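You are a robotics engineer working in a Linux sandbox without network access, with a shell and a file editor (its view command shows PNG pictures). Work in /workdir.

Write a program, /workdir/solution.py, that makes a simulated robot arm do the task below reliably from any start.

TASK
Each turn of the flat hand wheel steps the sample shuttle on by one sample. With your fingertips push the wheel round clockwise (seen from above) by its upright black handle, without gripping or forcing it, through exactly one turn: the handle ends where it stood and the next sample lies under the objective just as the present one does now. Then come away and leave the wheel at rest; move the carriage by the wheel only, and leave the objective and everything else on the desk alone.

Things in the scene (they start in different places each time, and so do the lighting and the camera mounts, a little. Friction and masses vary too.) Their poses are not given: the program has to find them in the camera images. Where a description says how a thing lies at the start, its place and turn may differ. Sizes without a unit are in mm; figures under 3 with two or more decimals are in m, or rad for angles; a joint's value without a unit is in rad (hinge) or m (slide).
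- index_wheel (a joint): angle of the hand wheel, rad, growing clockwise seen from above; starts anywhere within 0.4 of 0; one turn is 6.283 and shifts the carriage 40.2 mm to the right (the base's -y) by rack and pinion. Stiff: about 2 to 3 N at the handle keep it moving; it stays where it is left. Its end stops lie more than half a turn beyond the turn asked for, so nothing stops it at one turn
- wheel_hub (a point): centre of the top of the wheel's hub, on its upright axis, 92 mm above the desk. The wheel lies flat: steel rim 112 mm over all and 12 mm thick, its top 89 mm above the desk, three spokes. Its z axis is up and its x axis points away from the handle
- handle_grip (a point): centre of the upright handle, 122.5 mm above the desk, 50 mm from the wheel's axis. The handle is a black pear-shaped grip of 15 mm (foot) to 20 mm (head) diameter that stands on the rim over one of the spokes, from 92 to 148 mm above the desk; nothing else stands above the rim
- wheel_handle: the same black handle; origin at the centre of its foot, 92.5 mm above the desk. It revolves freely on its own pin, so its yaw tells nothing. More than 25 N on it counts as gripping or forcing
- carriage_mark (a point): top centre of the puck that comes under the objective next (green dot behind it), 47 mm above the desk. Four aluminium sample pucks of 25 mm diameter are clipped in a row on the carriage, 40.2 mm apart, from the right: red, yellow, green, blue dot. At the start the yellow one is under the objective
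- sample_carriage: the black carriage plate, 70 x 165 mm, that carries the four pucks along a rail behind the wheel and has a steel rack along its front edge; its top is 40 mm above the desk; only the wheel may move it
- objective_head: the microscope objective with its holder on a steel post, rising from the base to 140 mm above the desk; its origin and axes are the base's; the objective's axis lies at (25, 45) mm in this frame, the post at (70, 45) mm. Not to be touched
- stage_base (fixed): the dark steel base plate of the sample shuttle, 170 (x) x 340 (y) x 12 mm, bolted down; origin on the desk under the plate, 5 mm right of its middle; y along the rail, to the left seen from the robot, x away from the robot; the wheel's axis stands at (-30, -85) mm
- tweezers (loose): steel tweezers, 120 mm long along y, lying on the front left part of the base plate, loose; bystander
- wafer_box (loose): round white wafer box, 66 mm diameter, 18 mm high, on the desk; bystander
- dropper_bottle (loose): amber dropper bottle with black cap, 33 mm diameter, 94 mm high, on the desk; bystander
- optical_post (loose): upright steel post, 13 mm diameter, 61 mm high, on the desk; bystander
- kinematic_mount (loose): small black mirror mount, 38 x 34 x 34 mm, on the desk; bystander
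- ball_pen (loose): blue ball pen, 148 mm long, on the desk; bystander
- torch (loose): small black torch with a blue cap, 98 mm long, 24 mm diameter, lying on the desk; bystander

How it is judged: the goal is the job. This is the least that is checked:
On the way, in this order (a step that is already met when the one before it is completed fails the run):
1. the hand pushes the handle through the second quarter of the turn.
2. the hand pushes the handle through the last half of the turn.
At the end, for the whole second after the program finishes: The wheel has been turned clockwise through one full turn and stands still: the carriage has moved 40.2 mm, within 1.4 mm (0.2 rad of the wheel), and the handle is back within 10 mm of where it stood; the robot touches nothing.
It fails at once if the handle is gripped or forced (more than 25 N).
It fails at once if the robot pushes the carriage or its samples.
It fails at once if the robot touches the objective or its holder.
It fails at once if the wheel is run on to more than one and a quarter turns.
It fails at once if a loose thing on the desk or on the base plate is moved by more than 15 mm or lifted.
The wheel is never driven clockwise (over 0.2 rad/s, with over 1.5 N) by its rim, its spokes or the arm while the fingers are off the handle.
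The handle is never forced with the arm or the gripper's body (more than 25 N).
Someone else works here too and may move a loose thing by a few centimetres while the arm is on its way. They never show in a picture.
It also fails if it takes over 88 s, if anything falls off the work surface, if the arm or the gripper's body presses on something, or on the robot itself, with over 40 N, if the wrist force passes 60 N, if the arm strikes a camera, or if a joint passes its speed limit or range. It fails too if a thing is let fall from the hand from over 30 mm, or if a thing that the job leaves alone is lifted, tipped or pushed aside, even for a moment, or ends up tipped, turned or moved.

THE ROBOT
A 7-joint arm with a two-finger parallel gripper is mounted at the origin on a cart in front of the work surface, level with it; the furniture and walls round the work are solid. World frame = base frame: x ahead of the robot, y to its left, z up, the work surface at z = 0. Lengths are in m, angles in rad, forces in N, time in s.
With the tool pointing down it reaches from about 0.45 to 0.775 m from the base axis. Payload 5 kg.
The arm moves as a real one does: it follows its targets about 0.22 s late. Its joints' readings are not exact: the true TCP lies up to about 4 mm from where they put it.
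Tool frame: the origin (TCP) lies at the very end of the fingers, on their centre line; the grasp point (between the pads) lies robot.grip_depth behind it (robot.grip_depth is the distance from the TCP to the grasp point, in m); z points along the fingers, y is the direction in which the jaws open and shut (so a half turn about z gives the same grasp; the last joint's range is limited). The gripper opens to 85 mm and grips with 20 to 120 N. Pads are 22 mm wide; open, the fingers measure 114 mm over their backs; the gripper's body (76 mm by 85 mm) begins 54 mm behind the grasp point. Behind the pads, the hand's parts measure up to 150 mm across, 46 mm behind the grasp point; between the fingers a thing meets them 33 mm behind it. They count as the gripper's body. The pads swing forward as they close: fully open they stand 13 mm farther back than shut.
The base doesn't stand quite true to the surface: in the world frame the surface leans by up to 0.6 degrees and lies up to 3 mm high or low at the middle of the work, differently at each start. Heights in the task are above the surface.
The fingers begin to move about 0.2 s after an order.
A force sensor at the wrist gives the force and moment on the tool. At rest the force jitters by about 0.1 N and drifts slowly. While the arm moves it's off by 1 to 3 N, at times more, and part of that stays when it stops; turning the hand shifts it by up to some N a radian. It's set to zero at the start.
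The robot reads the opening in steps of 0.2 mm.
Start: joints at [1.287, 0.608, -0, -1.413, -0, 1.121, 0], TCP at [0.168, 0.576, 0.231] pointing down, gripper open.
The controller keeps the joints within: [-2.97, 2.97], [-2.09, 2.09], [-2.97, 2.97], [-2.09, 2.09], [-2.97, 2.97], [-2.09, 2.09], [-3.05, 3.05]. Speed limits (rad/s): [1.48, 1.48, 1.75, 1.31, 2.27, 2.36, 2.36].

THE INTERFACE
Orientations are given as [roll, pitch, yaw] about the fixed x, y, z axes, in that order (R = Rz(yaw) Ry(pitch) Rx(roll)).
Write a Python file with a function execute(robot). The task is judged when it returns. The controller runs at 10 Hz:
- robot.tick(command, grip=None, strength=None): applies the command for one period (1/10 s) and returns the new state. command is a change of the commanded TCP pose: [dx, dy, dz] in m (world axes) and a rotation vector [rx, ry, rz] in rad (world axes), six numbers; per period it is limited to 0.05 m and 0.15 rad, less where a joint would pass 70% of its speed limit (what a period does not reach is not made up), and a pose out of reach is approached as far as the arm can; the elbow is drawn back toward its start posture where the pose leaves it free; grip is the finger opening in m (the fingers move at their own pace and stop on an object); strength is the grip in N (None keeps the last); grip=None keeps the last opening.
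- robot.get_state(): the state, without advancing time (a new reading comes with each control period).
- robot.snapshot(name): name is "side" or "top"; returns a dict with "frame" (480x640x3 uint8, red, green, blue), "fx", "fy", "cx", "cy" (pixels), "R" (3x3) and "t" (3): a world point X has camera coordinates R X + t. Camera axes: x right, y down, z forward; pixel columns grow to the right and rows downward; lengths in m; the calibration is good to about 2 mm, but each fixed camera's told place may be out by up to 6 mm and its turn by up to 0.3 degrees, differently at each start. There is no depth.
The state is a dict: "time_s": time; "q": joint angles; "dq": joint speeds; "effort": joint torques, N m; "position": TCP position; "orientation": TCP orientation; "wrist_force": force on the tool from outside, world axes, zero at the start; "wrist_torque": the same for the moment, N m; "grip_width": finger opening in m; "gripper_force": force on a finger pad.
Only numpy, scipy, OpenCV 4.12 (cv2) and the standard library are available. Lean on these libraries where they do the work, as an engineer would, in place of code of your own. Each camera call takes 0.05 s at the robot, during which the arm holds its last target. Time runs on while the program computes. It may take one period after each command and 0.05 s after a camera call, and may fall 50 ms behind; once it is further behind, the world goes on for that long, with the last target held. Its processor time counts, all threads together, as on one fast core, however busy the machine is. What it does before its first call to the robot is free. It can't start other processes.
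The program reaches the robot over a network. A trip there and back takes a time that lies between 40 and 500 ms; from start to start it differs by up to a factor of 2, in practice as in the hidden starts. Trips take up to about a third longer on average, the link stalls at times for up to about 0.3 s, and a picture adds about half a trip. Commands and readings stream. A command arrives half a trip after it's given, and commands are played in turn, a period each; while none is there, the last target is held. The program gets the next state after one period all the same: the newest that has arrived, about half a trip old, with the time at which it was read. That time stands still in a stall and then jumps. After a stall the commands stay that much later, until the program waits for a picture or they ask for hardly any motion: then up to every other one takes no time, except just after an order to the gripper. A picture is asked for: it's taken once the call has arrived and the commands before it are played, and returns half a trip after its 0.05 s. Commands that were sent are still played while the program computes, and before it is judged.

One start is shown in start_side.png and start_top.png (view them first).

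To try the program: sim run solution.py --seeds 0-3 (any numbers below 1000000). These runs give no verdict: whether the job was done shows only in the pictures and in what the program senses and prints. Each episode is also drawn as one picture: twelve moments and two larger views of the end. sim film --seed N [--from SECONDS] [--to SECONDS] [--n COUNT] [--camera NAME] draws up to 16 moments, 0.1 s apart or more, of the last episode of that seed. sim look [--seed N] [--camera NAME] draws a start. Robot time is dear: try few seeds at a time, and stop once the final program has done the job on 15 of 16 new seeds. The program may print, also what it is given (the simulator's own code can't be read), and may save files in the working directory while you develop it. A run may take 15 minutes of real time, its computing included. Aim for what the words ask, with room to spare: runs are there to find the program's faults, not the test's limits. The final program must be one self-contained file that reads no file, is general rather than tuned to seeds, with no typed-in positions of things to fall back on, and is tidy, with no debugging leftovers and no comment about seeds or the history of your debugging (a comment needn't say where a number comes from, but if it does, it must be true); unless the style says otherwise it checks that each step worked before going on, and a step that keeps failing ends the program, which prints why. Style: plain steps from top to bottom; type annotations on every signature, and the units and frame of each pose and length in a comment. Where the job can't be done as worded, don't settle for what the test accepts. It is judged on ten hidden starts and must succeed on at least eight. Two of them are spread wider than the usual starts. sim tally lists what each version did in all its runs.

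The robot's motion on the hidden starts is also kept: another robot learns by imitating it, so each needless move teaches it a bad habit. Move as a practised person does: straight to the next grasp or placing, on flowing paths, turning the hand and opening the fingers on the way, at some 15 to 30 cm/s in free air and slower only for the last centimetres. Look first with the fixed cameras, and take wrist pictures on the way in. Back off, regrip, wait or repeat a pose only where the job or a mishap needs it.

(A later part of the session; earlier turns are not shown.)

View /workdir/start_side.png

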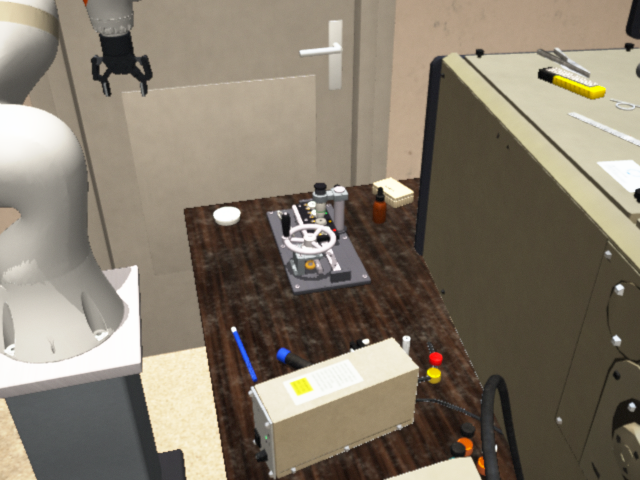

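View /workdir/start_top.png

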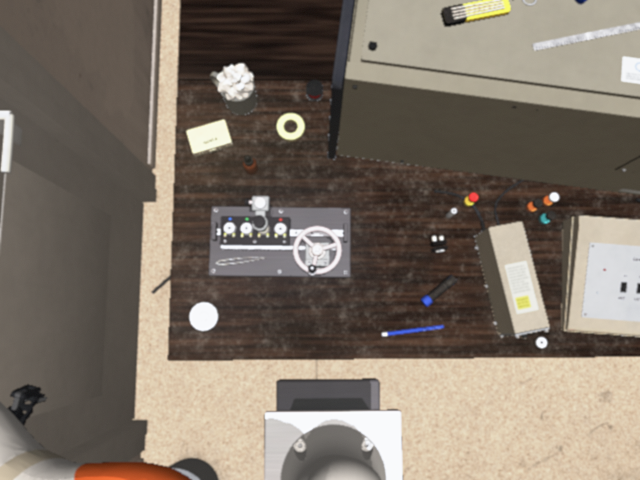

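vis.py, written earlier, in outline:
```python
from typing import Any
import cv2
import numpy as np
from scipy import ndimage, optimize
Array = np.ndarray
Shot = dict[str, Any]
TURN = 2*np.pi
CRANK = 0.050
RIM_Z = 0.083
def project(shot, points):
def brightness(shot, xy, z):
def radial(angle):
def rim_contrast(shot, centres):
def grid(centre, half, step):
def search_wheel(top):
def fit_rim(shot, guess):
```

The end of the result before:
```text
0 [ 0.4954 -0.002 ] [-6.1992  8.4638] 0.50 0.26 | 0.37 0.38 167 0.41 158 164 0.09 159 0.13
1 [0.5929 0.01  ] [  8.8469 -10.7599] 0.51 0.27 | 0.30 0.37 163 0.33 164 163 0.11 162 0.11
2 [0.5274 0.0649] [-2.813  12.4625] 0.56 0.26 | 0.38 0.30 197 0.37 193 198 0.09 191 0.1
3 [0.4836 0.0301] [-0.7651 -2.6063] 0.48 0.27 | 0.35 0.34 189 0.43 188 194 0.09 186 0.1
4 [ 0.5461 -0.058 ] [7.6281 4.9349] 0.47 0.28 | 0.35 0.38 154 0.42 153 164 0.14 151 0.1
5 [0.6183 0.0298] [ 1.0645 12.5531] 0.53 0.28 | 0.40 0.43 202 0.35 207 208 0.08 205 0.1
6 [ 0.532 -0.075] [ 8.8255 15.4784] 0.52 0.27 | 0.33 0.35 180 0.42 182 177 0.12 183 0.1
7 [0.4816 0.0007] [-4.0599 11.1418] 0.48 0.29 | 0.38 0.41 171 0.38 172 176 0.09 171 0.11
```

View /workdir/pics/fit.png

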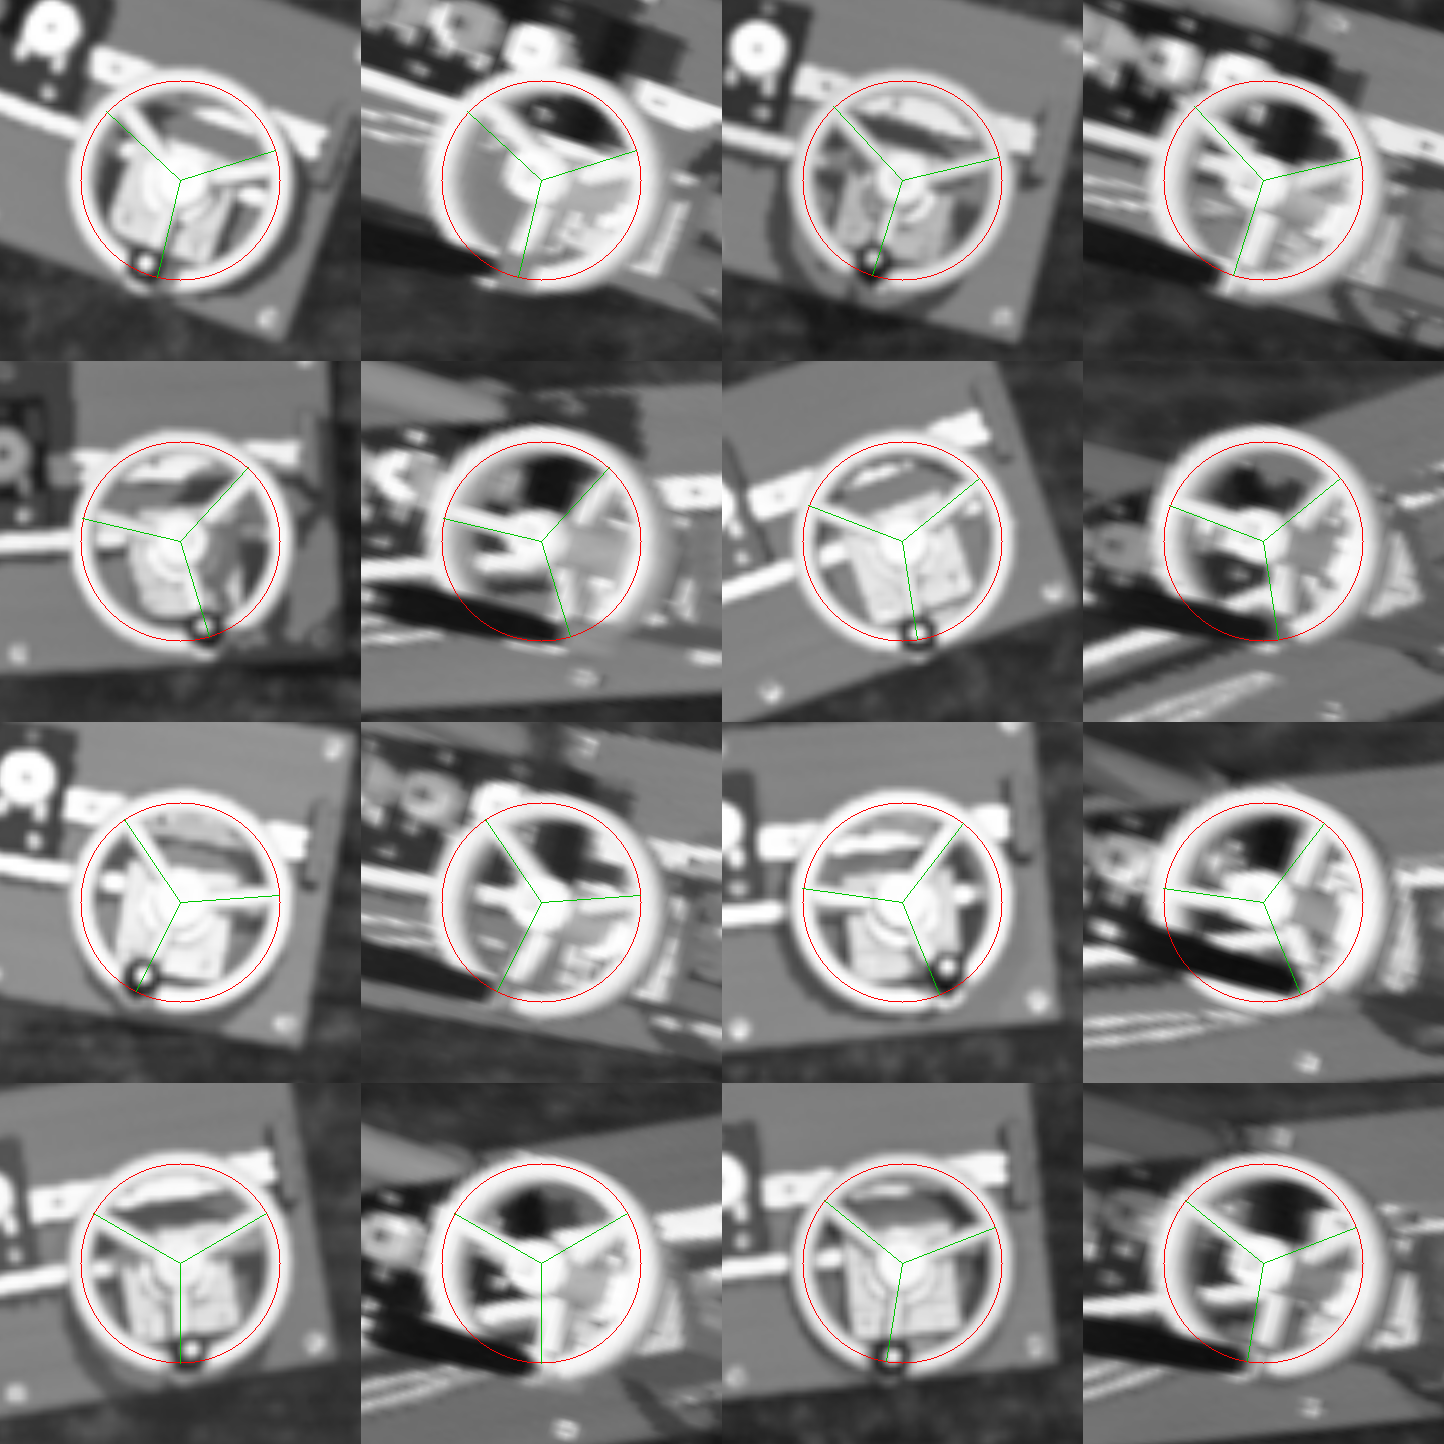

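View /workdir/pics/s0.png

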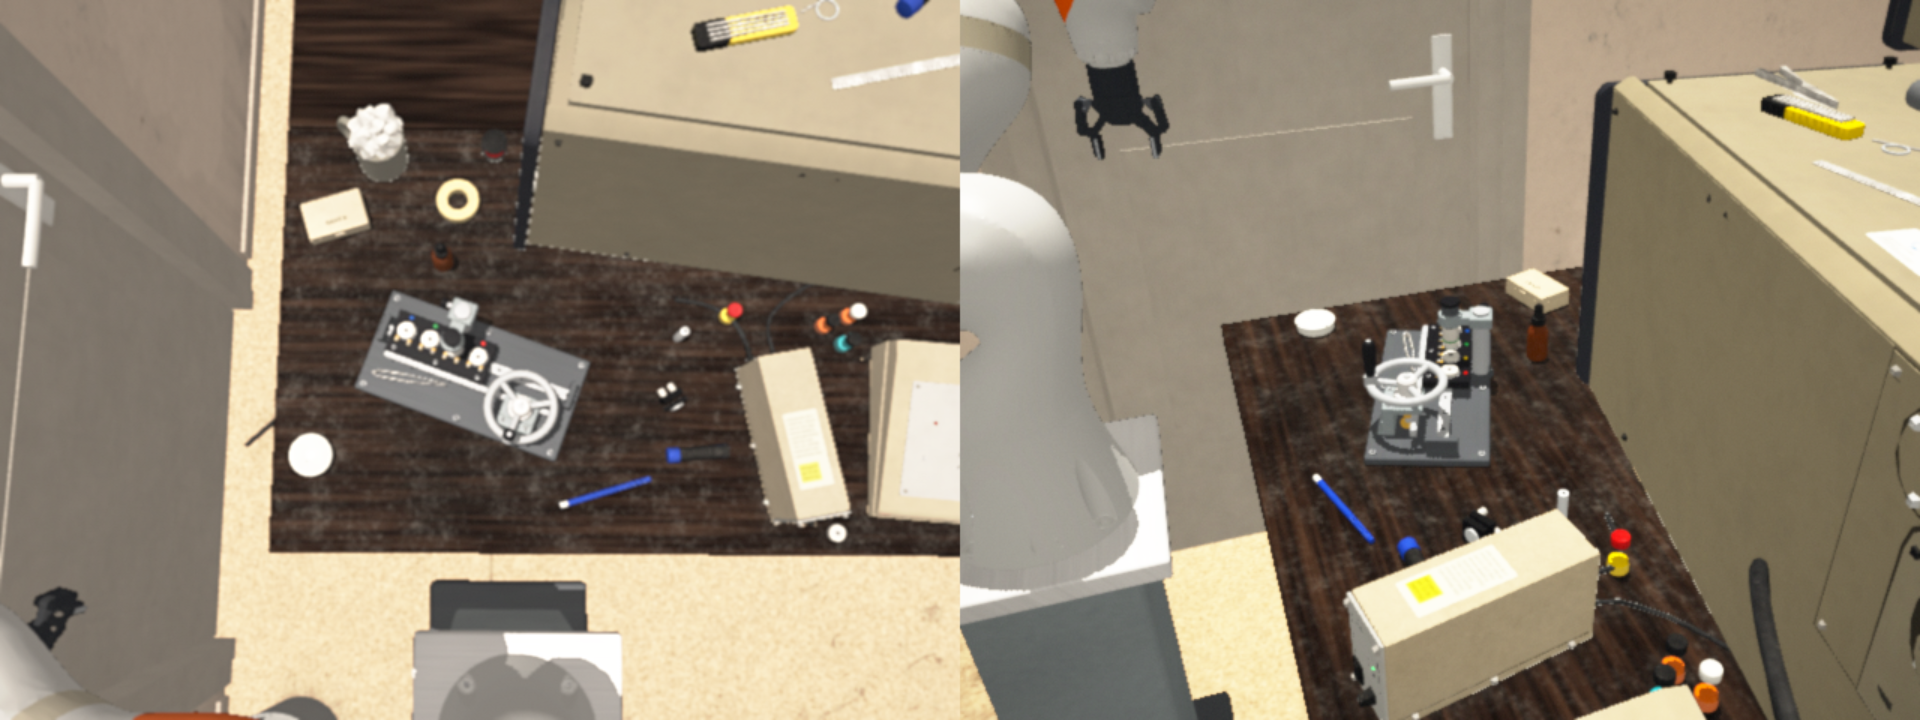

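```bash
cd /workdir; cat > mot.py <<'E'

from scipy.spatial.transform import Rotation, Slerp
from scipy import interpolate
def execute(robot):
    top, side = robot.snapshot("top"), robot.snapshot("side")
    g,_,_ = search_wheel(top); ct,_=fit_rim(top,g); cs,_=fit_rim(side,ct)
    an=np.radians(np.arange(0,360,.5)); sp=ct+CRANK*radial(an)
    sc=brightness(top,sp,.148)-2*brightness(top,sp[:,None]+.007*radial(np.linspace(0,TURN,12,endpoint=False)),.142).mean(1)
    a0=an[sc.argmax()]
    c=ct+(cs-ct)*[.5,.2]; print(ct,cs,c,np.degrees(a0),sc.max())
    st=robot.get_state(); p=st['position'].copy(); R=Rotation.from_euler('xyz',st['orientation'])
    R1=Rotation.from_euler('xyz',[np.pi,0,a0-np.pi])
    def on(a,z=.118): return np.r_[c+.054*radial(a),z]
    s=a0+.38+.4
    L=on(s)
    mid=(p+L)/2; mid[:2]*=1.2; mid[2]=.22
    ctrl=np.array([p,mid,on(s,.21),on(s,.19),L])
    curve=interpolate.BSpline([0,0,0,1/3,2/3,1,1,1],ctrl,2)(np.linspace(0,1,400))
    d=np.r_[0,np.cumsum(np.linalg.norm(np.diff(curve,axis=0),axis=1))]
    sl=Slerp([0,1],Rotation.concatenate([R,R1])); x=0;v=0
    while x<d[-1]:
        v=min(v+.06,.28,np.sqrt(.03**2+2*.22*(d[-1]-x))); x=min(x+v*.1,d[-1])
        q=np.array([np.interp(x,d,curve[:,k]) for k in range(3)]); Rn=sl(min(1,x/d[-1]/.85))
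        robot.tick(np.r_[q-p,(Rn*R.inv()).as_rotvec()],grip=0,strength=20); p=q;R=Rn
    a=s;e=a0+.38-TURN;v=.03
    while a>e:
        v=.03 if s-a<.7 else min(v+.015,.09,np.sqrt(.015**2+2*.1*.054*(a-e)))
        a=max(e,a-v*.1/.054); q=on(a); robot.tick(np.r_[q-p,0,0,0]); p=q
    for _ in range(6): robot.tick(np.zeros(6))
    robot.snapshot('side')
    for k in range(1,11):
        q=on(e+.2*min(1,k/4),.118+.1*(k/10)**2); robot.tick(np.r_[q-p,0,0,0]); p=q
    for _ in range(4): robot.tick(np.zeros(6))
    robot.snapshot('side');robot.snapshot('top')
E
cat > wrap.py <<'E'


_exe = execute
def execute(robot):
    import pickle
    log=dict(ticks=[],shots=[],s0=robot.get_state())
    class W:
        grip_depth=robot.grip_depth
        def get_state(s): return robot.get_state()
        def tick(s,c,grip=None,strength=None):
            r=robot.tick(c,grip=grip,strength=strength); log['ticks'].append((np.array(c),r)); return r
        def snapshot(s,n):
            r=robot.snapshot(n); log['shots'].append((n,dict(r))); return r
    try: _exe(W())
    finally:
        k='data/r_%d.pkl'%int(abs(np.sum(log['shots'][0][1]['t']))*1e6); print('LOG',k); pickle.dump(log,open(k,'wb'))
E
cat > go.sh <<'E'
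#!/bin/bash
# go.sh tag seeds files...
tag=$1; seeds=$2; shift 2; cat "$@" wrap.py > dev.py
sim run dev.py --seeds $seeds | tee out.txt | grep -v LOG
awk -v t=$tag '/^seed/{s=$2; sub(":","",s)} /LOG/{system("mv "$2" data/"t"_"s".pkl")}' out.txt
E
chmod +x go.sh; ./go.sh a 0-1 vis.py mot.py
cat > dump.py <<'E'
import pickle,sys,numpy as np
np.set_printoptions(precision=2,suppress=True,linewidth=200,floatmode='fixed')
L=pickle.load(open(sys.argv[1],'rb')); p=L['s0']['position'].copy()
for i,(c,s) in enumerate(L['ticks']):
    p+=c[:3]
    if i>=int(sys.argv[2]): print(i,'%.2f'%s['time_s'],(p*1000).round(1),(s['position']*1000).round(1),s['wrist_force'],s['wrist_torque']*10,round(s['gripper_force'],1))
E
python3 dump.py data/a_0.pkl 24
```

```text
seed 0: ran (13.64 s)
  peaks (forces smoothed over 0.04 s; joint_speed as a share of its limit): {'wrist_N': 3.76, 'joint_speed': 0.35}
  printed:
    [ 0.49536243 -0.00197577] [0.48916325 0.00648805] [ 4.92262836e-01 -2.83004761e-04] 158.5 0.3865295
seed 1: ran (14.19 s)
  peaks (forces smoothed over 0.04 s; joint_speed as a share of its limit): {'wrist_N': 4.12, 'joint_speed': 0.32}
  printed:
    [0.59287329 0.01002271] [ 0.60172021 -0.00073718] [0.59729675 0.00787073] 163.0 0.2499811
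seed 0 drawn, picture: /workdir/pics/film_10_0.png
seed 1 drawn, picture: /workdir/pics/film_10_1.png
2 run
24 3.09 [437.30   3.00 206.80] [413.90 118.60 213.70] [0.57 2.04 0.62] [-0.09 -0.04  0.04] 0.0
25 3.17 [441.90 -18.10 202.70] [418.40  98.20 212.90] [-0.39 -0.45 -1.08] [ 0.04 -0.19  0.00] 0.0
26 3.29 [442.60 -21.50 184.90] [425.70  64.50 211.20] [ 0.82 -1.02 -0.51] [-0.05 -0.05 -0.04] 0.0
27 3.40 [442.60 -21.50 167.50] [431.60  36.50 209.20] [-0.64 -1.72  0.85] [-0.30  0.10 -0.06] 0.0
28 3.49 [442.60 -21.50 152.40] [436.20  14.60 206.90] [ 0.73 -0.79 -0.00] [-0.87 -0.02 -0.03] 0.0
29 3.59 [442.60 -21.50 139.70] [439.90  -3.50 200.20] [ 0.29 -1.80  0.95] [-0.98 -0.36 -0.17] 0.0
30 3.67 [442.60 -21.50 129.50] [441.50 -12.20 190.30] [-0.53 -2.13  0.41] [-0.60  0.07  0.08] 0.0
31 3.79 [442.60 -21.50 121.80] [442.50 -17.90 173.40] [ 0.38 -1.82  0.12] [-0.28  0.06  0.01] 0.0
32 3.89 [442.60 -21.50 118.00] [442.80 -19.90 159.10] [ 0.79 -0.66 -1.17] [-0.00 -0.08 -0.16] 0.0
33 3.99 [441.50 -18.80 118.00] [442.90 -20.80 146.20] [-0.06  0.38  0.26] [0.07 0.00 0.11] 0.0
34 4.07 [440.60 -15.90 118.00] [442.90 -21.10 137.80] [ 0.28 -0.87  0.60] [-0.15 -0.01 -0.05] 0.0
35 4.20 [439.80 -13.00 118.00] [442.70 -21.40 126.60] [ 0.79 -1.14 -0.26] [-0.10  0.03  0.05] 0.0
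36 4.29 [439.20 -10.10 118.00] [442.40 -20.80 122.10] [ 0.20 -0.69 -0.82] [-0.20 -0.06  0.01] 0.0
37 4.38 [438.70  -7.10 118.00] [441.70 -19.20 119.90] [-0.56 -0.50 -0.82] [-0.26 -0.07 -0.05] 0.0
38 4.47 [438.40  -4.10 118.00] [441.10 -17.30 118.90] [ 0.34 -0.28 -0.68] [-0.07 -0.13 -0.02] 0.0
39 4.60 [438.30  -1.10 118.00] [440.10 -13.70 118.30] [ 0.47 -0.37 -0.12] [-0.18  0.06 -0.09] 0.0
40 4.69 [438.30   1.90 118.00] [439.50 -11.20 118.10] [-0.16 -1.01 -0.03] [-0.14  0.03 -0.01] 0.0
41 4.79 [438.50   4.90 118.00] [439.00  -8.30 118.00] [-0.07 -0.75 -0.47] [-0.13 -0.03 -0.09] 0.0
42 4.89 [438.90   7.80 118.00] [438.60  -5.40 118.00] [-0.36 -2.25  0.70] [-3.26  1.40 -0.00] 0.9
43 4.99 [439.40  10.80 118.00] [438.40  -2.40 118.00] [ 0.12 -2.90  0.53] [-4.50  0.96 -0.06] 1.1
44 5.08 [440.10  13.70 118.00] [438.40   0.30 118.00] [-0.45 -2.80  0.15] [-4.07  1.49 -0.18] 1.1
45 5.20 [441.00  16.60 118.00] [438.60   3.80 118.00] [-0.71 -3.49  0.14] [-4.53  1.32 -0.13] 1.1
46 5.28 [442.50  20.80 118.00] [438.80   6.30 118.00] [-0.08 -3.21  0.09] [-4.57  1.18 -0.17] 1.2
47 5.39 [445.20  26.20 118.00] [439.30   9.50 118.00] [-0.84 -2.14  0.24] [-4.16  1.56 -0.09] 1.1
48 5.48 [449.30  32.40 118.00] [439.90  12.10 118.00] [-0.60 -3.46  0.30] [-4.98  1.28 -0.24] 1.3
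49 5.59 [455.30  39.10 118.00] [440.90  15.60 118.00] [-1.57 -2.76  0.76] [-4.86  1.88 -0.33] 1.3
50 5.70 [462.40  44.70 118.00] [442.50  20.00 118.00] [-1.27 -3.28  0.63] [-4.55  2.57 -0.17] 1.3
51 5.78 [470.20  49.00 118.00] [444.60  24.10 118.00] [-1.49 -3.19  0.97] [-3.59  3.55 -0.12] 1.2
52 5.89 [478.70  52.00 118.00] [448.70  30.30 118.00] [-2.04 -2.55  1.42] [-1.97  4.09  0.14] 1.1
53 5.99 [487.60  53.50 118.00] [453.90  36.30 118.00] [-1.53  0.42  1.48] [0.44 4.69 0.09] 1.2
54 6.10 [496.60  53.60 118.00] [460.90  42.20 118.00] [-2.16 -0.63  0.71] [-1.84  5.02  0.08] 1.3
55 6.18 [505.50  52.10 118.00] [467.00  46.00 118.00] [-2.44 -0.49  1.50] [-0.03  4.52 -0.09] 1.1
56 6.29 [514.00  49.20 118.00] [475.70  49.80 118.00] [-2.88 -0.21  1.20] [1.75 4.50 0.07] 1.1
57 6.38 [521.90  44.90 118.00] [483.50  51.80 118.00] [-2.09  0.12  0.47] [1.54 4.34 0.08] 1.2
58 6.46 [528.90  39.40 118.00] [490.00  52.50 118.00] [-2.27  0.21 -0.28] [ 1.29  4.53 -0.07] 1.2
59 6.58 [535.00  32.70 118.00] [500.90  51.80 118.00] [-2.75  0.22 -0.11] [ 1.69  4.75 -0.07] 1.2
60 6.68 [539.90  25.20 118.00] [509.50  49.70 118.00] [-0.23  1.35 -0.09] [ 3.42  3.41 -0.09] 1.1
61 6.80 [543.50  16.90 118.00] [518.80  45.50 118.00] [-1.01  1.73 -1.40] [ 4.73  1.84 -0.04] 1.2
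62 6.90 [545.60   8.20 118.00] [525.90  40.50 117.90] [-1.97  1.38  1.29] [ 3.71  3.62 -0.26] 1.3
63 6.98 [546.30  -0.80 118.00] [531.30  35.40 117.90] [-0.64  2.01 -0.61] [ 4.37  2.22 -0.35] 1.2
64 7.09 [545.40  -9.70 118.00] [537.10  27.80 117.90] [-0.15  2.59 -1.10] [5.02 0.06 0.03] 1.1
65 7.18 [543.10 -18.40 118.00] [540.80  20.70 117.90] [ 0.87  2.61 -1.65] [ 5.07 -1.42  0.14] 1.2
66 7.29 [539.40 -26.60 118.00] [543.80  11.60 117.90] [ 0.93  1.45 -2.78] [ 4.57 -2.25  0.01] 1.2
67 7.37 [534.40 -34.10 118.00] [544.80   5.10 117.90] [ 1.62  2.04 -1.53] [ 4.75 -1.85 -0.00] 1.2
68 7.49 [528.20 -40.60 118.00] [544.80  -6.00 117.90] [ 1.33  2.31 -0.95] [ 4.57 -2.14 -0.13] 1.2
69 7.57 [521.00 -46.00 118.00] [543.60 -12.50 117.90] [ 1.60  2.30 -2.59] [ 4.91 -2.16 -0.13] 1.2
70 7.68 [513.00 -50.10 118.00] [540.30 -22.20 118.00] [ 1.17  1.19 -1.95] [ 3.66 -3.60  0.01] 1.1
71 7.79 [504.50 -52.90 118.00] [535.70 -30.60 118.00] [ 2.78  1.01 -2.13] [ 2.04 -4.60  0.17] 1.1
72 7.89 [495.60 -54.20 118.00] [530.10 -37.40 118.00] [ 3.49  0.18 -1.70] [ 0.35 -5.45  0.25] 1.2
73 8.00 [486.60 -54.00 118.00] [522.80 -43.60 118.00] [ 1.76  0.26 -0.78] [ 2.18 -4.13 -0.14] 1.1
74 8.07 [477.80 -52.30 118.00] [517.20 -47.00 118.00] [ 2.86  0.99 -1.65] [ 1.23 -5.03 -0.06] 1.2
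75 8.19 [469.30 -49.20 118.00] [507.70 -50.90 118.00] [ 2.60 -0.32 -1.29] [-0.59 -4.99  0.06] 1.2
76 8.28 [461.50 -44.70 118.00] [499.90 -52.70 118.00] [ 3.04 -1.37 -2.30] [-1.74 -4.87  0.24] 1.2
77 8.38 [454.60 -39.00 118.00] [491.10 -53.10 118.00] [ 1.95 -1.75 -0.85] [-1.58 -4.55 -0.07] 1.2
78 8.49 [448.70 -32.20 118.00] [481.70 -52.00 118.10] [ 2.50 -1.18 -0.17] [-1.57 -4.96 -0.09] 1.2
79 8.58 [444.30 -25.10 118.00] [474.00 -49.70 118.10] [ 2.63 -1.79 -1.59] [-2.29 -4.93  0.01] 1.3
80 8.69 [441.40 -18.40 118.00] [465.50 -45.50 118.10] [ 2.39 -2.28 -0.11] [-2.62 -4.90 -0.20] 1.4
81 8.78 [439.70 -12.40 118.00] [458.90 -40.80 118.10] [ 3.63 -2.27  0.36] [-3.51 -4.17 -0.18] 1.3
82 8.90 [438.70  -7.40 118.00] [451.70 -33.80 118.10] [ 1.10 -3.46  0.66] [-4.40 -2.04 -0.04] 1.2
83 8.96 [438.40  -3.40 118.00] [448.80 -30.00 118.10] [ 2.27 -3.95  0.68] [-4.73 -5.81 -0.40] 1.9
84 9.08 [438.30  -0.60 118.00] [444.10 -21.80 118.10] [ 0.47 -3.58  1.33] [-4.92 -2.65 -0.20] 1.4
85 9.19 [438.30  -0.50 118.00] [441.40 -15.30 118.10] [ 0.59 -3.69  1.50] [-4.56 -0.42 -0.15] 1.2
86 9.29 [438.30  -0.50 118.00] [439.90 -10.10 118.10] [ 0.26 -2.72  1.43] [-4.03  0.63 -0.04] 1.1
87 9.38 [438.30  -0.50 118.00] [439.10  -6.50 118.00] [-0.35 -2.25  1.93] [-3.57  1.38  0.07] 1.1
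88 9.45 [438.30  -0.50 118.00] [438.70  -4.00 118.00] [-0.68 -2.16  2.06] [-3.61  1.42 -0.06] 1.1
89 9.57 [438.30  -0.50 118.00] [438.40  -1.80 118.00] [-0.15 -2.59  1.02] [-4.03  1.05 -0.02] 1.1
90 9.68 [438.30  -0.50 118.00] [438.30  -1.10 118.00] [-0.28 -2.97  1.38] [-4.05  0.95 -0.06] 1.1
91 9.79 [438.30  -0.50 118.00] [438.30  -0.80 118.00] [-0.55 -2.80  1.27] [-4.03  1.20  0.01] 1.1
92 10.26 [438.30  -3.20 119.00] [438.30  -0.60 118.00] [-0.54 -2.96  1.55] [-4.07  1.30  0.04] 1.1
93 10.38 [438.60  -5.90 122.00] [438.20  -0.60 118.00] [-0.32 -3.01  1.63] [-4.11  1.15 -0.34] 1.1
94 10.47 [438.90  -8.60 127.00] [438.20  -0.80 118.10] [-0.23 -2.04  0.66] [-2.44  0.97 -0.03] 0.7
95 10.57 [439.40 -11.30 134.00] [438.30  -1.70 118.50] [ 0.07 -0.73  0.05] [-0.08 -0.06 -0.17] 0.0
96 10.66 [439.40 -11.30 143.00] [438.40  -3.30 119.70] [ 0.96 -1.23 -0.07] [-0.16 -0.13  0.04] 0.0
97 10.78 [439.40 -11.30 154.00] [438.60  -5.90 123.10] [-0.50 -0.94 -0.02] [-0.03  0.04 -0.02] 0.0
98 10.88 [439.40 -11.30 167.00] [439.00  -8.30 128.00] [ 0.22 -0.83 -0.09] [-0.17 -0.06  0.03] 0.0
99 10.95 [439.40 -11.30 182.00] [439.20  -9.50 132.20] [ 1.11 -1.16 -0.97] [-0.16 -0.17 -0.20] 0.0
100 11.07 [439.40 -11.30 199.00] [439.40 -10.60 142.50] [ 0.04 -0.52 -1.56] [-0.18 -0.19 -0.11] 0.0
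101 11.18 [439.40 -11.30 218.00] [439.50 -10.90 153.00] [-1.01 -0.19 -1.04] [-0.02 -0.10  0.05] 0.0
102 11.28 [439.40 -11.30 218.00] [439.60 -11.10 165.50] [-0.71 -0.53 -0.10] [-0.20  0.19  0.05] 0.0
103 11.38 [439.40 -11.30 218.00] [439.80 -11.10 181.30] [-0.04 -1.00 -0.68] [0.10 0.06 0.02] 0.0
104 11.47 [439.40 -11.30 218.00] [439.90 -11.10 196.10] [ 0.59 -0.67 -1.18] [ 0.05  0.08 -0.02] 0.0
105 11.57 [439.40 -11.30 218.00] [439.90 -11.20 207.10] [-0.12 -0.27  0.94] [-0.16 -0.11  0.04] 0.0
```

View /workdir/pics/film_10_1.png

```bash
cd /workdir; python3 dump.py data/a_1.pkl 0 | cut -d'[' -f1,3-; cat > ends.py <<'E'
import pickle,sys
from vis import *
rows=[]
for f in sys.argv[1:]:
    L=pickle.load(open(f,'rb')); g=search_wheel(L['shots'][0][1])[0]; ims=[]
    for n,s in L['shots']:
        u,v=project(s,np.r_[g+[0,.05],.1]).astype(int)
        ims.append(cv2.resize(s['frame'][v-75:v+65,u-70:u+70,::-1],None,fx=2.7,fy=2.7,interpolation=cv2.INTER_CUBIC))
    rows.append(np.hstack(ims))
cv2.imwrite('pics/ends.png',np.vstack(rows))
E
python3 ends.py data/a_0.pkl data/a_1.pkl
```

View /workdir/pics/ends.png

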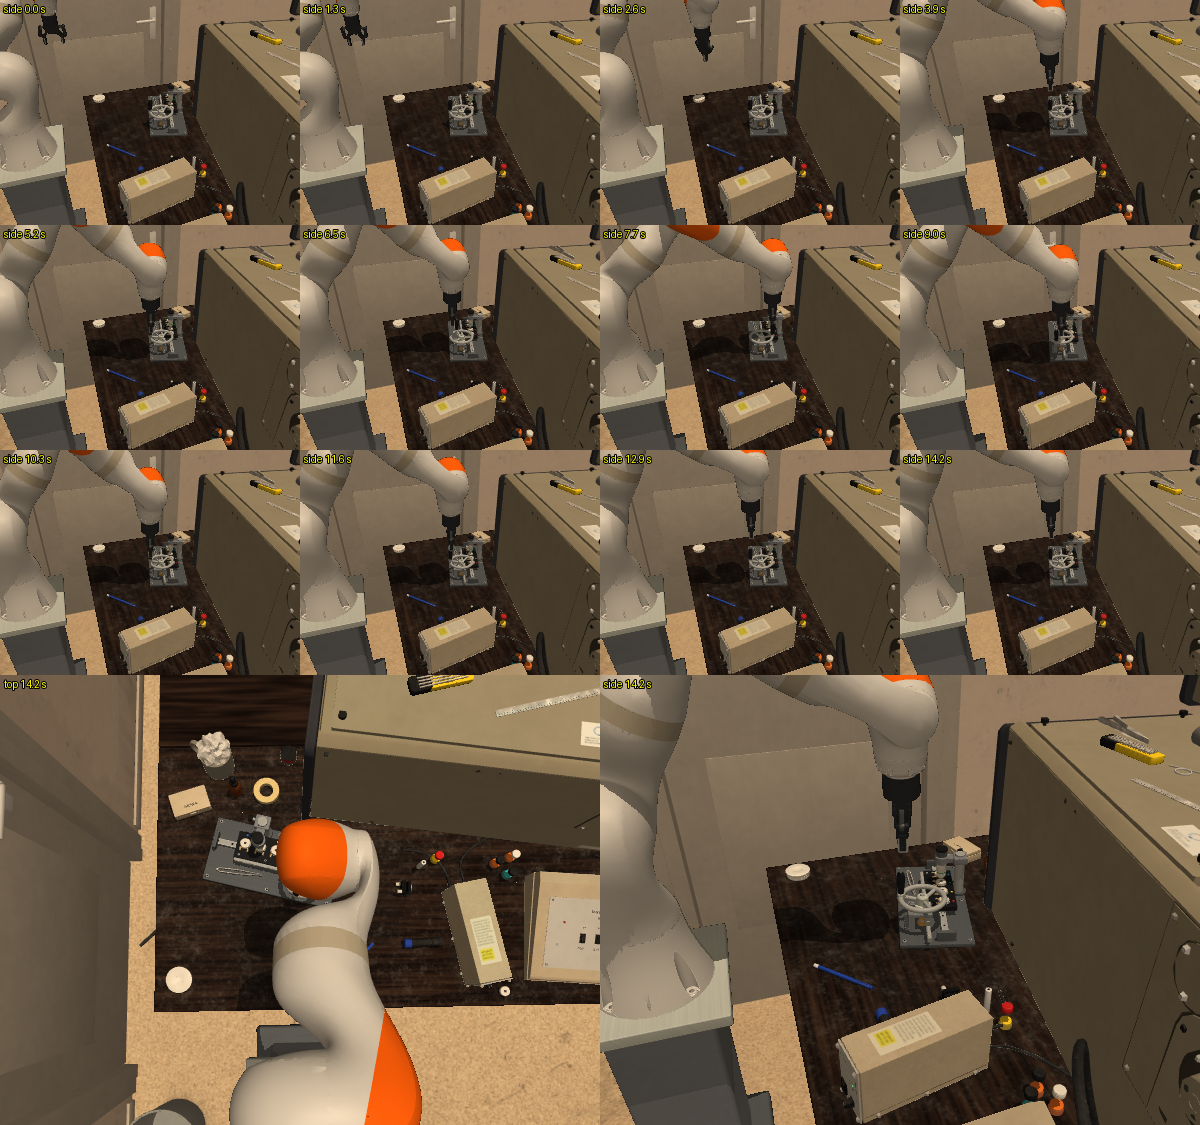

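```text
0 0.76 [168.00 576.00 231.30] [-0.20  0.12 -0.09] [-0.01  0.06  0.09] 0.0
1 0.90 [168.00 576.00 231.30] [-0.00 -0.04 -0.05] [-0.04 -0.09  0.01] 0.0
2 1.01 [168.00 576.00 231.30] [-0.15  0.06  0.02] [-0.07  0.04  0.04] 0.0
3 1.12 [169.00 575.10 231.30] [-0.68  0.47 -0.30] [ 0.25  0.31 -0.06] 0.0
4 1.21 [172.10 572.10 231.10] [-0.50  1.11 -0.57] [0.45 0.31 0.08] 0.0
5 1.32 [179.90 565.10 230.80] [-0.80  0.89  1.28] [0.35 0.36 0.15] 0.0
6 1.41 [190.20 555.70 230.40] [ 0.19  1.30 -0.32] [0.27 0.31 0.18] 0.0
7 1.47 [198.50 548.10 230.00] [-0.08  2.03 -1.23] [ 0.35  0.51 -0.10] 0.0
8 1.60 [221.40 526.60 229.00] [-1.23  2.78 -1.67] [0.18 0.08 0.07] 0.0
9 1.72 [243.60 505.10 228.10] [-1.10 -0.12 -0.59] [ 0.13  0.04 -0.05] 0.0
10 1.81 [261.30 487.30 227.30] [-0.80  1.83  1.32] [0.08 0.25 0.01] 0.0
11 1.89 [277.40 470.70 226.50] [-0.59  0.15  1.61] [ 0.07  0.06 -0.06] 0.0
12 2.01 [299.70 447.00 225.50] [ 0.11  0.11 -0.68] [ 0.14  0.03 -0.13] 0.0
13 2.12 [320.00 424.60 224.50] [-0.29  0.57 -0.73] [-0.03 -0.24 -0.05] 0.0
14 2.17 [330.40 412.70 224.10] [ 2.16  2.24 -0.59] [-0.03  0.06  0.11] 0.0
15 2.26 [345.00 395.60 223.30] [ 1.87  1.70 -0.24] [0.06 0.07 0.06] 0.0
16 2.41 [371.10 363.70 222.00] [ 0.15 -0.47  0.84] [0.18 0.12 0.05] 0.0
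17 2.50 [386.70 343.50 221.20] [0.92 1.30 0.10] [0.14 0.02 0.22] 0.0
18 2.61 [404.60 319.10 220.30] [-0.34  0.73  1.76] [-0.03  0.02  0.06] 0.0
19 2.71 [420.40 296.10 219.50] [ 0.35 -1.55  0.61] [ 0.01 -0.06  0.14] 0.0
20 2.82 [436.60 270.50 218.50] [-0.94 -0.33  1.62] [ 0.10 -0.03 -0.01] 0.0
21 2.91 [449.60 248.40 217.80] [-0.40 -0.27 -0.33] [ 0.19 -0.08  0.03] 0.0
22 2.99 [460.60 227.80 217.10] [-1.28  0.04 -0.50] [ 0.17  0.05 -0.04] 0.0
23 3.11 [474.60 198.40 216.20] [ 0.91 -1.07 -0.58] [ 0.09 -0.16 -0.06] 0.0
24 3.22 [485.50 171.90 215.40] [ 0.79  0.94 -1.18] [ 0.12 -0.05  0.09] 0.0
25 3.30 [493.10 151.30 214.70] [-0.41  1.26 -0.91] [ 0.19 -0.01 -0.03] 0.0
26 3.42 [503.70 121.50 213.70] [1.37 0.67 1.29] [ 0.28 -0.14  0.03] 0.0
27 3.50 [511.20  99.80 212.80] [-1.26  0.57 -0.66] [0.02 0.31 0.03] 0.0
28 3.60 [520.20  73.70 211.50] [-0.34 -0.27 -2.05] [ 0.09 -0.03 -0.04] 0.0
29 3.72 [530.10  44.10 209.60] [ 0.09  0.20 -0.09] [-0.10 -0.09 -0.01] 0.0
30 3.80 [536.70  24.40 207.70] [ 1.09 -0.22  0.37] [ 0.00 -0.07 -0.00] 0.0
31 3.91 [543.90   2.60 202.20] [-1.28 -1.67  0.76] [-1.06 -0.37 -0.05] 0.0
32 4.00 [547.10  -7.80 192.00] [-0.43 -0.60 -0.26] [-0.54 -0.11  0.05] 0.0
33 4.10 [548.70 -13.30 177.70] [-0.59 -0.11 -0.30] [-0.19 -0.05  0.04] 0.0
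34 4.20 [549.30 -15.60 163.00] [-0.51 -0.65 -0.23] [-0.23  0.00 -0.03] 0.0
35 4.31 [549.60 -16.70 148.60] [ 0.90 -0.02 -0.94] [ 0.11  0.01 -0.00] 0.0
36 4.42 [549.60 -17.10 136.50] [-0.10 -0.28 -0.17] [0.16 0.05 0.07] 0.0
37 4.51 [549.50 -17.20 128.40] [-0.26  0.54 -0.48] [0.18 0.03 0.15] 0.0
38 4.61 [549.30 -17.00 122.80] [ 0.06 -0.13 -0.06] [-0.11 -0.04  0.05] 0.0
39 4.68 [548.90 -16.10 120.60] [-0.11 -0.12 -0.62] [0.06 0.10 0.04] 0.0
40 4.80 [547.90 -13.70 118.90] [-0.10  0.43  0.23] [-0.01 -0.13  0.10] 0.0
41 4.90 [546.90 -11.20 118.40] [-0.46  0.21  0.18] [ 0.17  0.02 -0.07] 0.0
42 5.01 [545.90  -8.30 118.10] [-0.68  0.04  0.16] [ 0.09  0.06 -0.02] 0.0
43 5.10 [545.20  -5.70 118.10] [-0.21  0.53 -0.08] [-0.76 -0.01 -0.01] 0.2
44 5.21 [544.40  -2.70 118.00] [-0.79 -1.57  1.05] [-3.82  1.43  0.10] 1.1
45 5.31 [544.00   0.20 118.00] [-1.10 -1.75  0.52] [-4.34  0.89 -0.09] 1.1
46 5.40 [543.60   2.90 118.00] [-1.16 -2.30  0.35] [-4.13  1.31 -0.02] 1.1
47 5.49 [543.50   5.70 118.00] [-0.64 -2.03 -0.02] [-4.47  0.74 -0.17] 1.1
48 5.58 [543.40   8.40 118.00] [-0.76 -1.89 -0.06] [-4.38  1.06 -0.10] 1.1
49 5.72 [543.60  12.40 118.00] [-1.59 -2.02 -0.85] [-4.51  1.57 -0.11] 1.2
50 5.79 [543.80  14.60 118.00] [-0.90 -2.24 -0.58] [-4.84  0.97 -0.31] 1.2
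51 5.91 [544.40  18.20 118.00] [-1.81 -1.49 -0.86] [-4.88  1.73 -0.21] 1.2
52 5.99 [545.20  21.20 118.00] [-2.73 -2.72 -0.43] [-4.66  2.38 -0.28] 1.2
53 6.10 [546.90  26.20 117.90] [-2.27 -1.38 -0.52] [-3.62  3.43  0.05] 1.2
54 6.22 [550.10  32.90 117.90] [-2.97 -0.21  0.33] [-2.20  4.46 -0.02] 1.1
55 6.28 [552.80  37.10 117.90] [-3.01 -0.21 -1.15] [-0.99  5.01  0.22] 1.1
56 6.40 [558.90  44.40 117.90] [-2.37  0.27 -0.10] [-2.35  3.94 -0.17] 1.1
57 6.50 [565.40  50.00 117.90] [-2.48 -0.54 -2.09] [-0.59  5.17  0.06] 1.2
58 6.60 [572.80  54.70 117.90] [-2.86  1.07 -2.29] [1.10 5.23 0.19] 1.2
59 6.71 [581.60  58.20 117.90] [-4.08 -0.43 -0.57] [1.36 5.10 0.16] 1.2
60 6.81 [590.20  60.20 117.90] [-2.69  1.75 -2.95] [ 1.63  4.99 -0.09] 1.2
61 6.91 [598.90  60.70 117.90] [-3.49  1.04 -2.36] [ 1.62  5.24 -0.13] 1.2
62 7.01 [607.70  59.70 117.90] [-2.78  1.73 -2.38] [ 3.36  4.19 -0.24] 1.2
63 7.10 [615.50  57.60 117.90] [-2.28  2.92 -1.98] [ 4.43  3.13 -0.05] 1.2
64 7.21 [624.00  53.50 117.90] [-3.30  1.78 -1.56] [ 3.42  4.80 -0.38] 1.4
65 7.32 [631.80  48.00 117.90] [-2.20  1.68 -1.39] [ 4.36  2.91 -0.15] 1.2
66 7.42 [637.90  41.70 117.90] [-1.05  2.55 -2.10] [5.11 1.37 0.04] 1.1
67 7.51 [642.60  35.20 117.90] [-0.21  2.00 -1.65] [ 5.23 -0.39  0.19] 1.2
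68 7.60 [646.20  27.90 117.90] [ 0.27  2.89 -2.04] [ 5.16 -1.00  0.13] 1.2
69 7.72 [649.10  18.10 117.90] [ 0.51  2.65 -0.74] [ 5.05 -1.03  0.07] 1.2
70 7.81 [650.10  10.10 117.90] [-0.15  3.22 -0.30] [ 5.22 -1.12 -0.02] 1.2
71 7.88 [649.90   3.40 118.00] [ 0.84  2.75 -1.33] [ 4.84 -1.75  0.01] 1.2
72 8.01 [647.80  -7.40 117.90] [ 0.41  3.07 -0.32] [ 4.60 -2.28  0.03] 1.2
73 8.11 [644.60 -15.60 118.00] [ 1.59  2.13 -0.43] [ 3.44 -3.39  0.11] 1.1
74 8.22 [639.70 -23.80 118.00] [ 2.20  1.92 -1.80] [ 2.16 -4.32  0.10] 1.1
75 8.31 [634.50 -29.90 118.10] [1.56 0.90 0.22] [ 0.55 -5.00  0.09] 1.2
76 8.40 [628.30 -35.10 118.10] [2.58 1.68 0.49] [ 3.02 -4.34 -0.13] 1.3
77 8.49 [621.40 -39.20 118.10] [2.63 1.11 0.26] [ 1.59 -4.66  0.06] 1.2
78 8.58 [614.00 -42.40 118.10] [2.24 0.80 0.85] [ 0.28 -4.84  0.01] 1.2
79 8.69 [604.80 -44.50 118.20] [ 1.81 -0.74  1.61] [-1.31 -4.50  0.03] 1.2
80 8.78 [597.50 -45.00 118.20] [ 2.34 -0.53  1.87] [-1.07 -4.52  0.20] 1.2
81 8.91 [585.90 -43.60 118.20] [ 1.05 -1.13  0.84] [-1.30 -4.75 -0.16] 1.3
82 9.01 [577.60 -40.90 118.20] [ 2.15 -0.74  0.93] [-1.15 -5.54 -0.03] 1.4
83 9.10 [570.40 -37.30 118.20] [ 2.10 -1.77  2.07] [-2.23 -5.25 -0.17] 1.5
84 9.20 [563.30 -32.10 118.20] [ 1.95 -1.33  3.09] [-3.34 -3.46 -0.06] 1.3
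85 9.30 [557.20 -26.20 118.10] [ 0.85 -1.15  2.54] [-4.04 -1.66  0.09] 1.2
86 9.40 [552.60 -20.00 118.10] [ 1.19 -1.71  0.14] [-4.44 -4.42 -0.38] 1.6
87 9.50 [549.10 -14.00 118.10] [ 0.19 -2.06  1.07] [-4.57 -1.25 -0.13] 1.2
88 9.61 [546.50  -8.10 118.10] [-0.96 -1.48  1.95] [-4.15  0.31  0.04] 1.1
89 9.69 [545.30  -4.20 118.10] [-0.20 -1.43  2.03] [-3.71  1.29 -0.04] 1.1
90 9.82 [544.20   0.10 118.00] [-0.58 -1.64  1.60] [-3.93  0.59 -0.14] 1.1
91 9.91 [543.80   1.80 118.00] [-1.29 -1.63  0.88] [-3.82  1.00  0.04] 1.0
92 10.01 [543.60   2.60 118.00] [-1.07 -1.79  0.86] [-3.66  1.15 -0.05] 1.0
93 10.12 [543.50   2.90 118.00] [-1.00 -1.98  0.98] [-3.76  1.25  0.05] 1.0
94 10.66 [543.50   3.20 118.00] [-0.86 -1.79  1.25] [-3.63  1.39 -0.03] 1.0
95 10.76 [543.50   3.20 118.00] [-1.03 -1.95  1.00] [-3.93  1.27 -0.00] 1.0
96 10.86 [543.50   3.20 118.00] [-0.73 -1.46  0.93] [-3.39  1.20 -0.02] 1.0
97 10.97 [543.60   2.50 118.40] [-0.23  0.54  0.17] [0.25 0.10 0.01] 0.0
98 11.04 [543.70   1.30 119.20] [-0.61  0.18 -0.12] [ 0.24  0.05 -0.06] 0.0
99 11.15 [544.10  -1.00 121.70] [-0.04  0.13 -0.90] [ 0.16  0.16 -0.05] 0.0
100 11.25 [544.60  -3.50 126.00] [ 0.03  0.30 -0.17] [0.19 0.04 0.01] 0.0
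101 11.35 [545.00  -5.40 132.00] [ 0.22  1.07 -0.65] [0.02 0.05 0.05] 0.0
102 11.46 [545.30  -6.50 140.90] [ 0.04 -0.11 -0.57] [-0.10  0.03 -0.01] 0.0
103 11.54 [545.50  -6.90 149.20] [-1.32 -0.29 -0.10] [0.07 0.08 0.03] 0.0
104 11.66 [545.60  -7.10 163.20] [-0.95 -0.80  0.39] [ 0.10  0.07 -0.05] 0.0
105 11.74 [545.70  -7.10 173.10] [ 0.17 -0.39 -0.16] [ 0.29  0.17 -0.01] 0.0
106 11.86 [545.70  -7.20 189.30] [-1.12  0.45  0.24] [ 0.02 -0.04 -0.05] 0.0
107 11.95 [545.90  -7.20 202.50] [ 0.43 -0.10  2.17] [ 0.11  0.06 -0.01] 0.0
```

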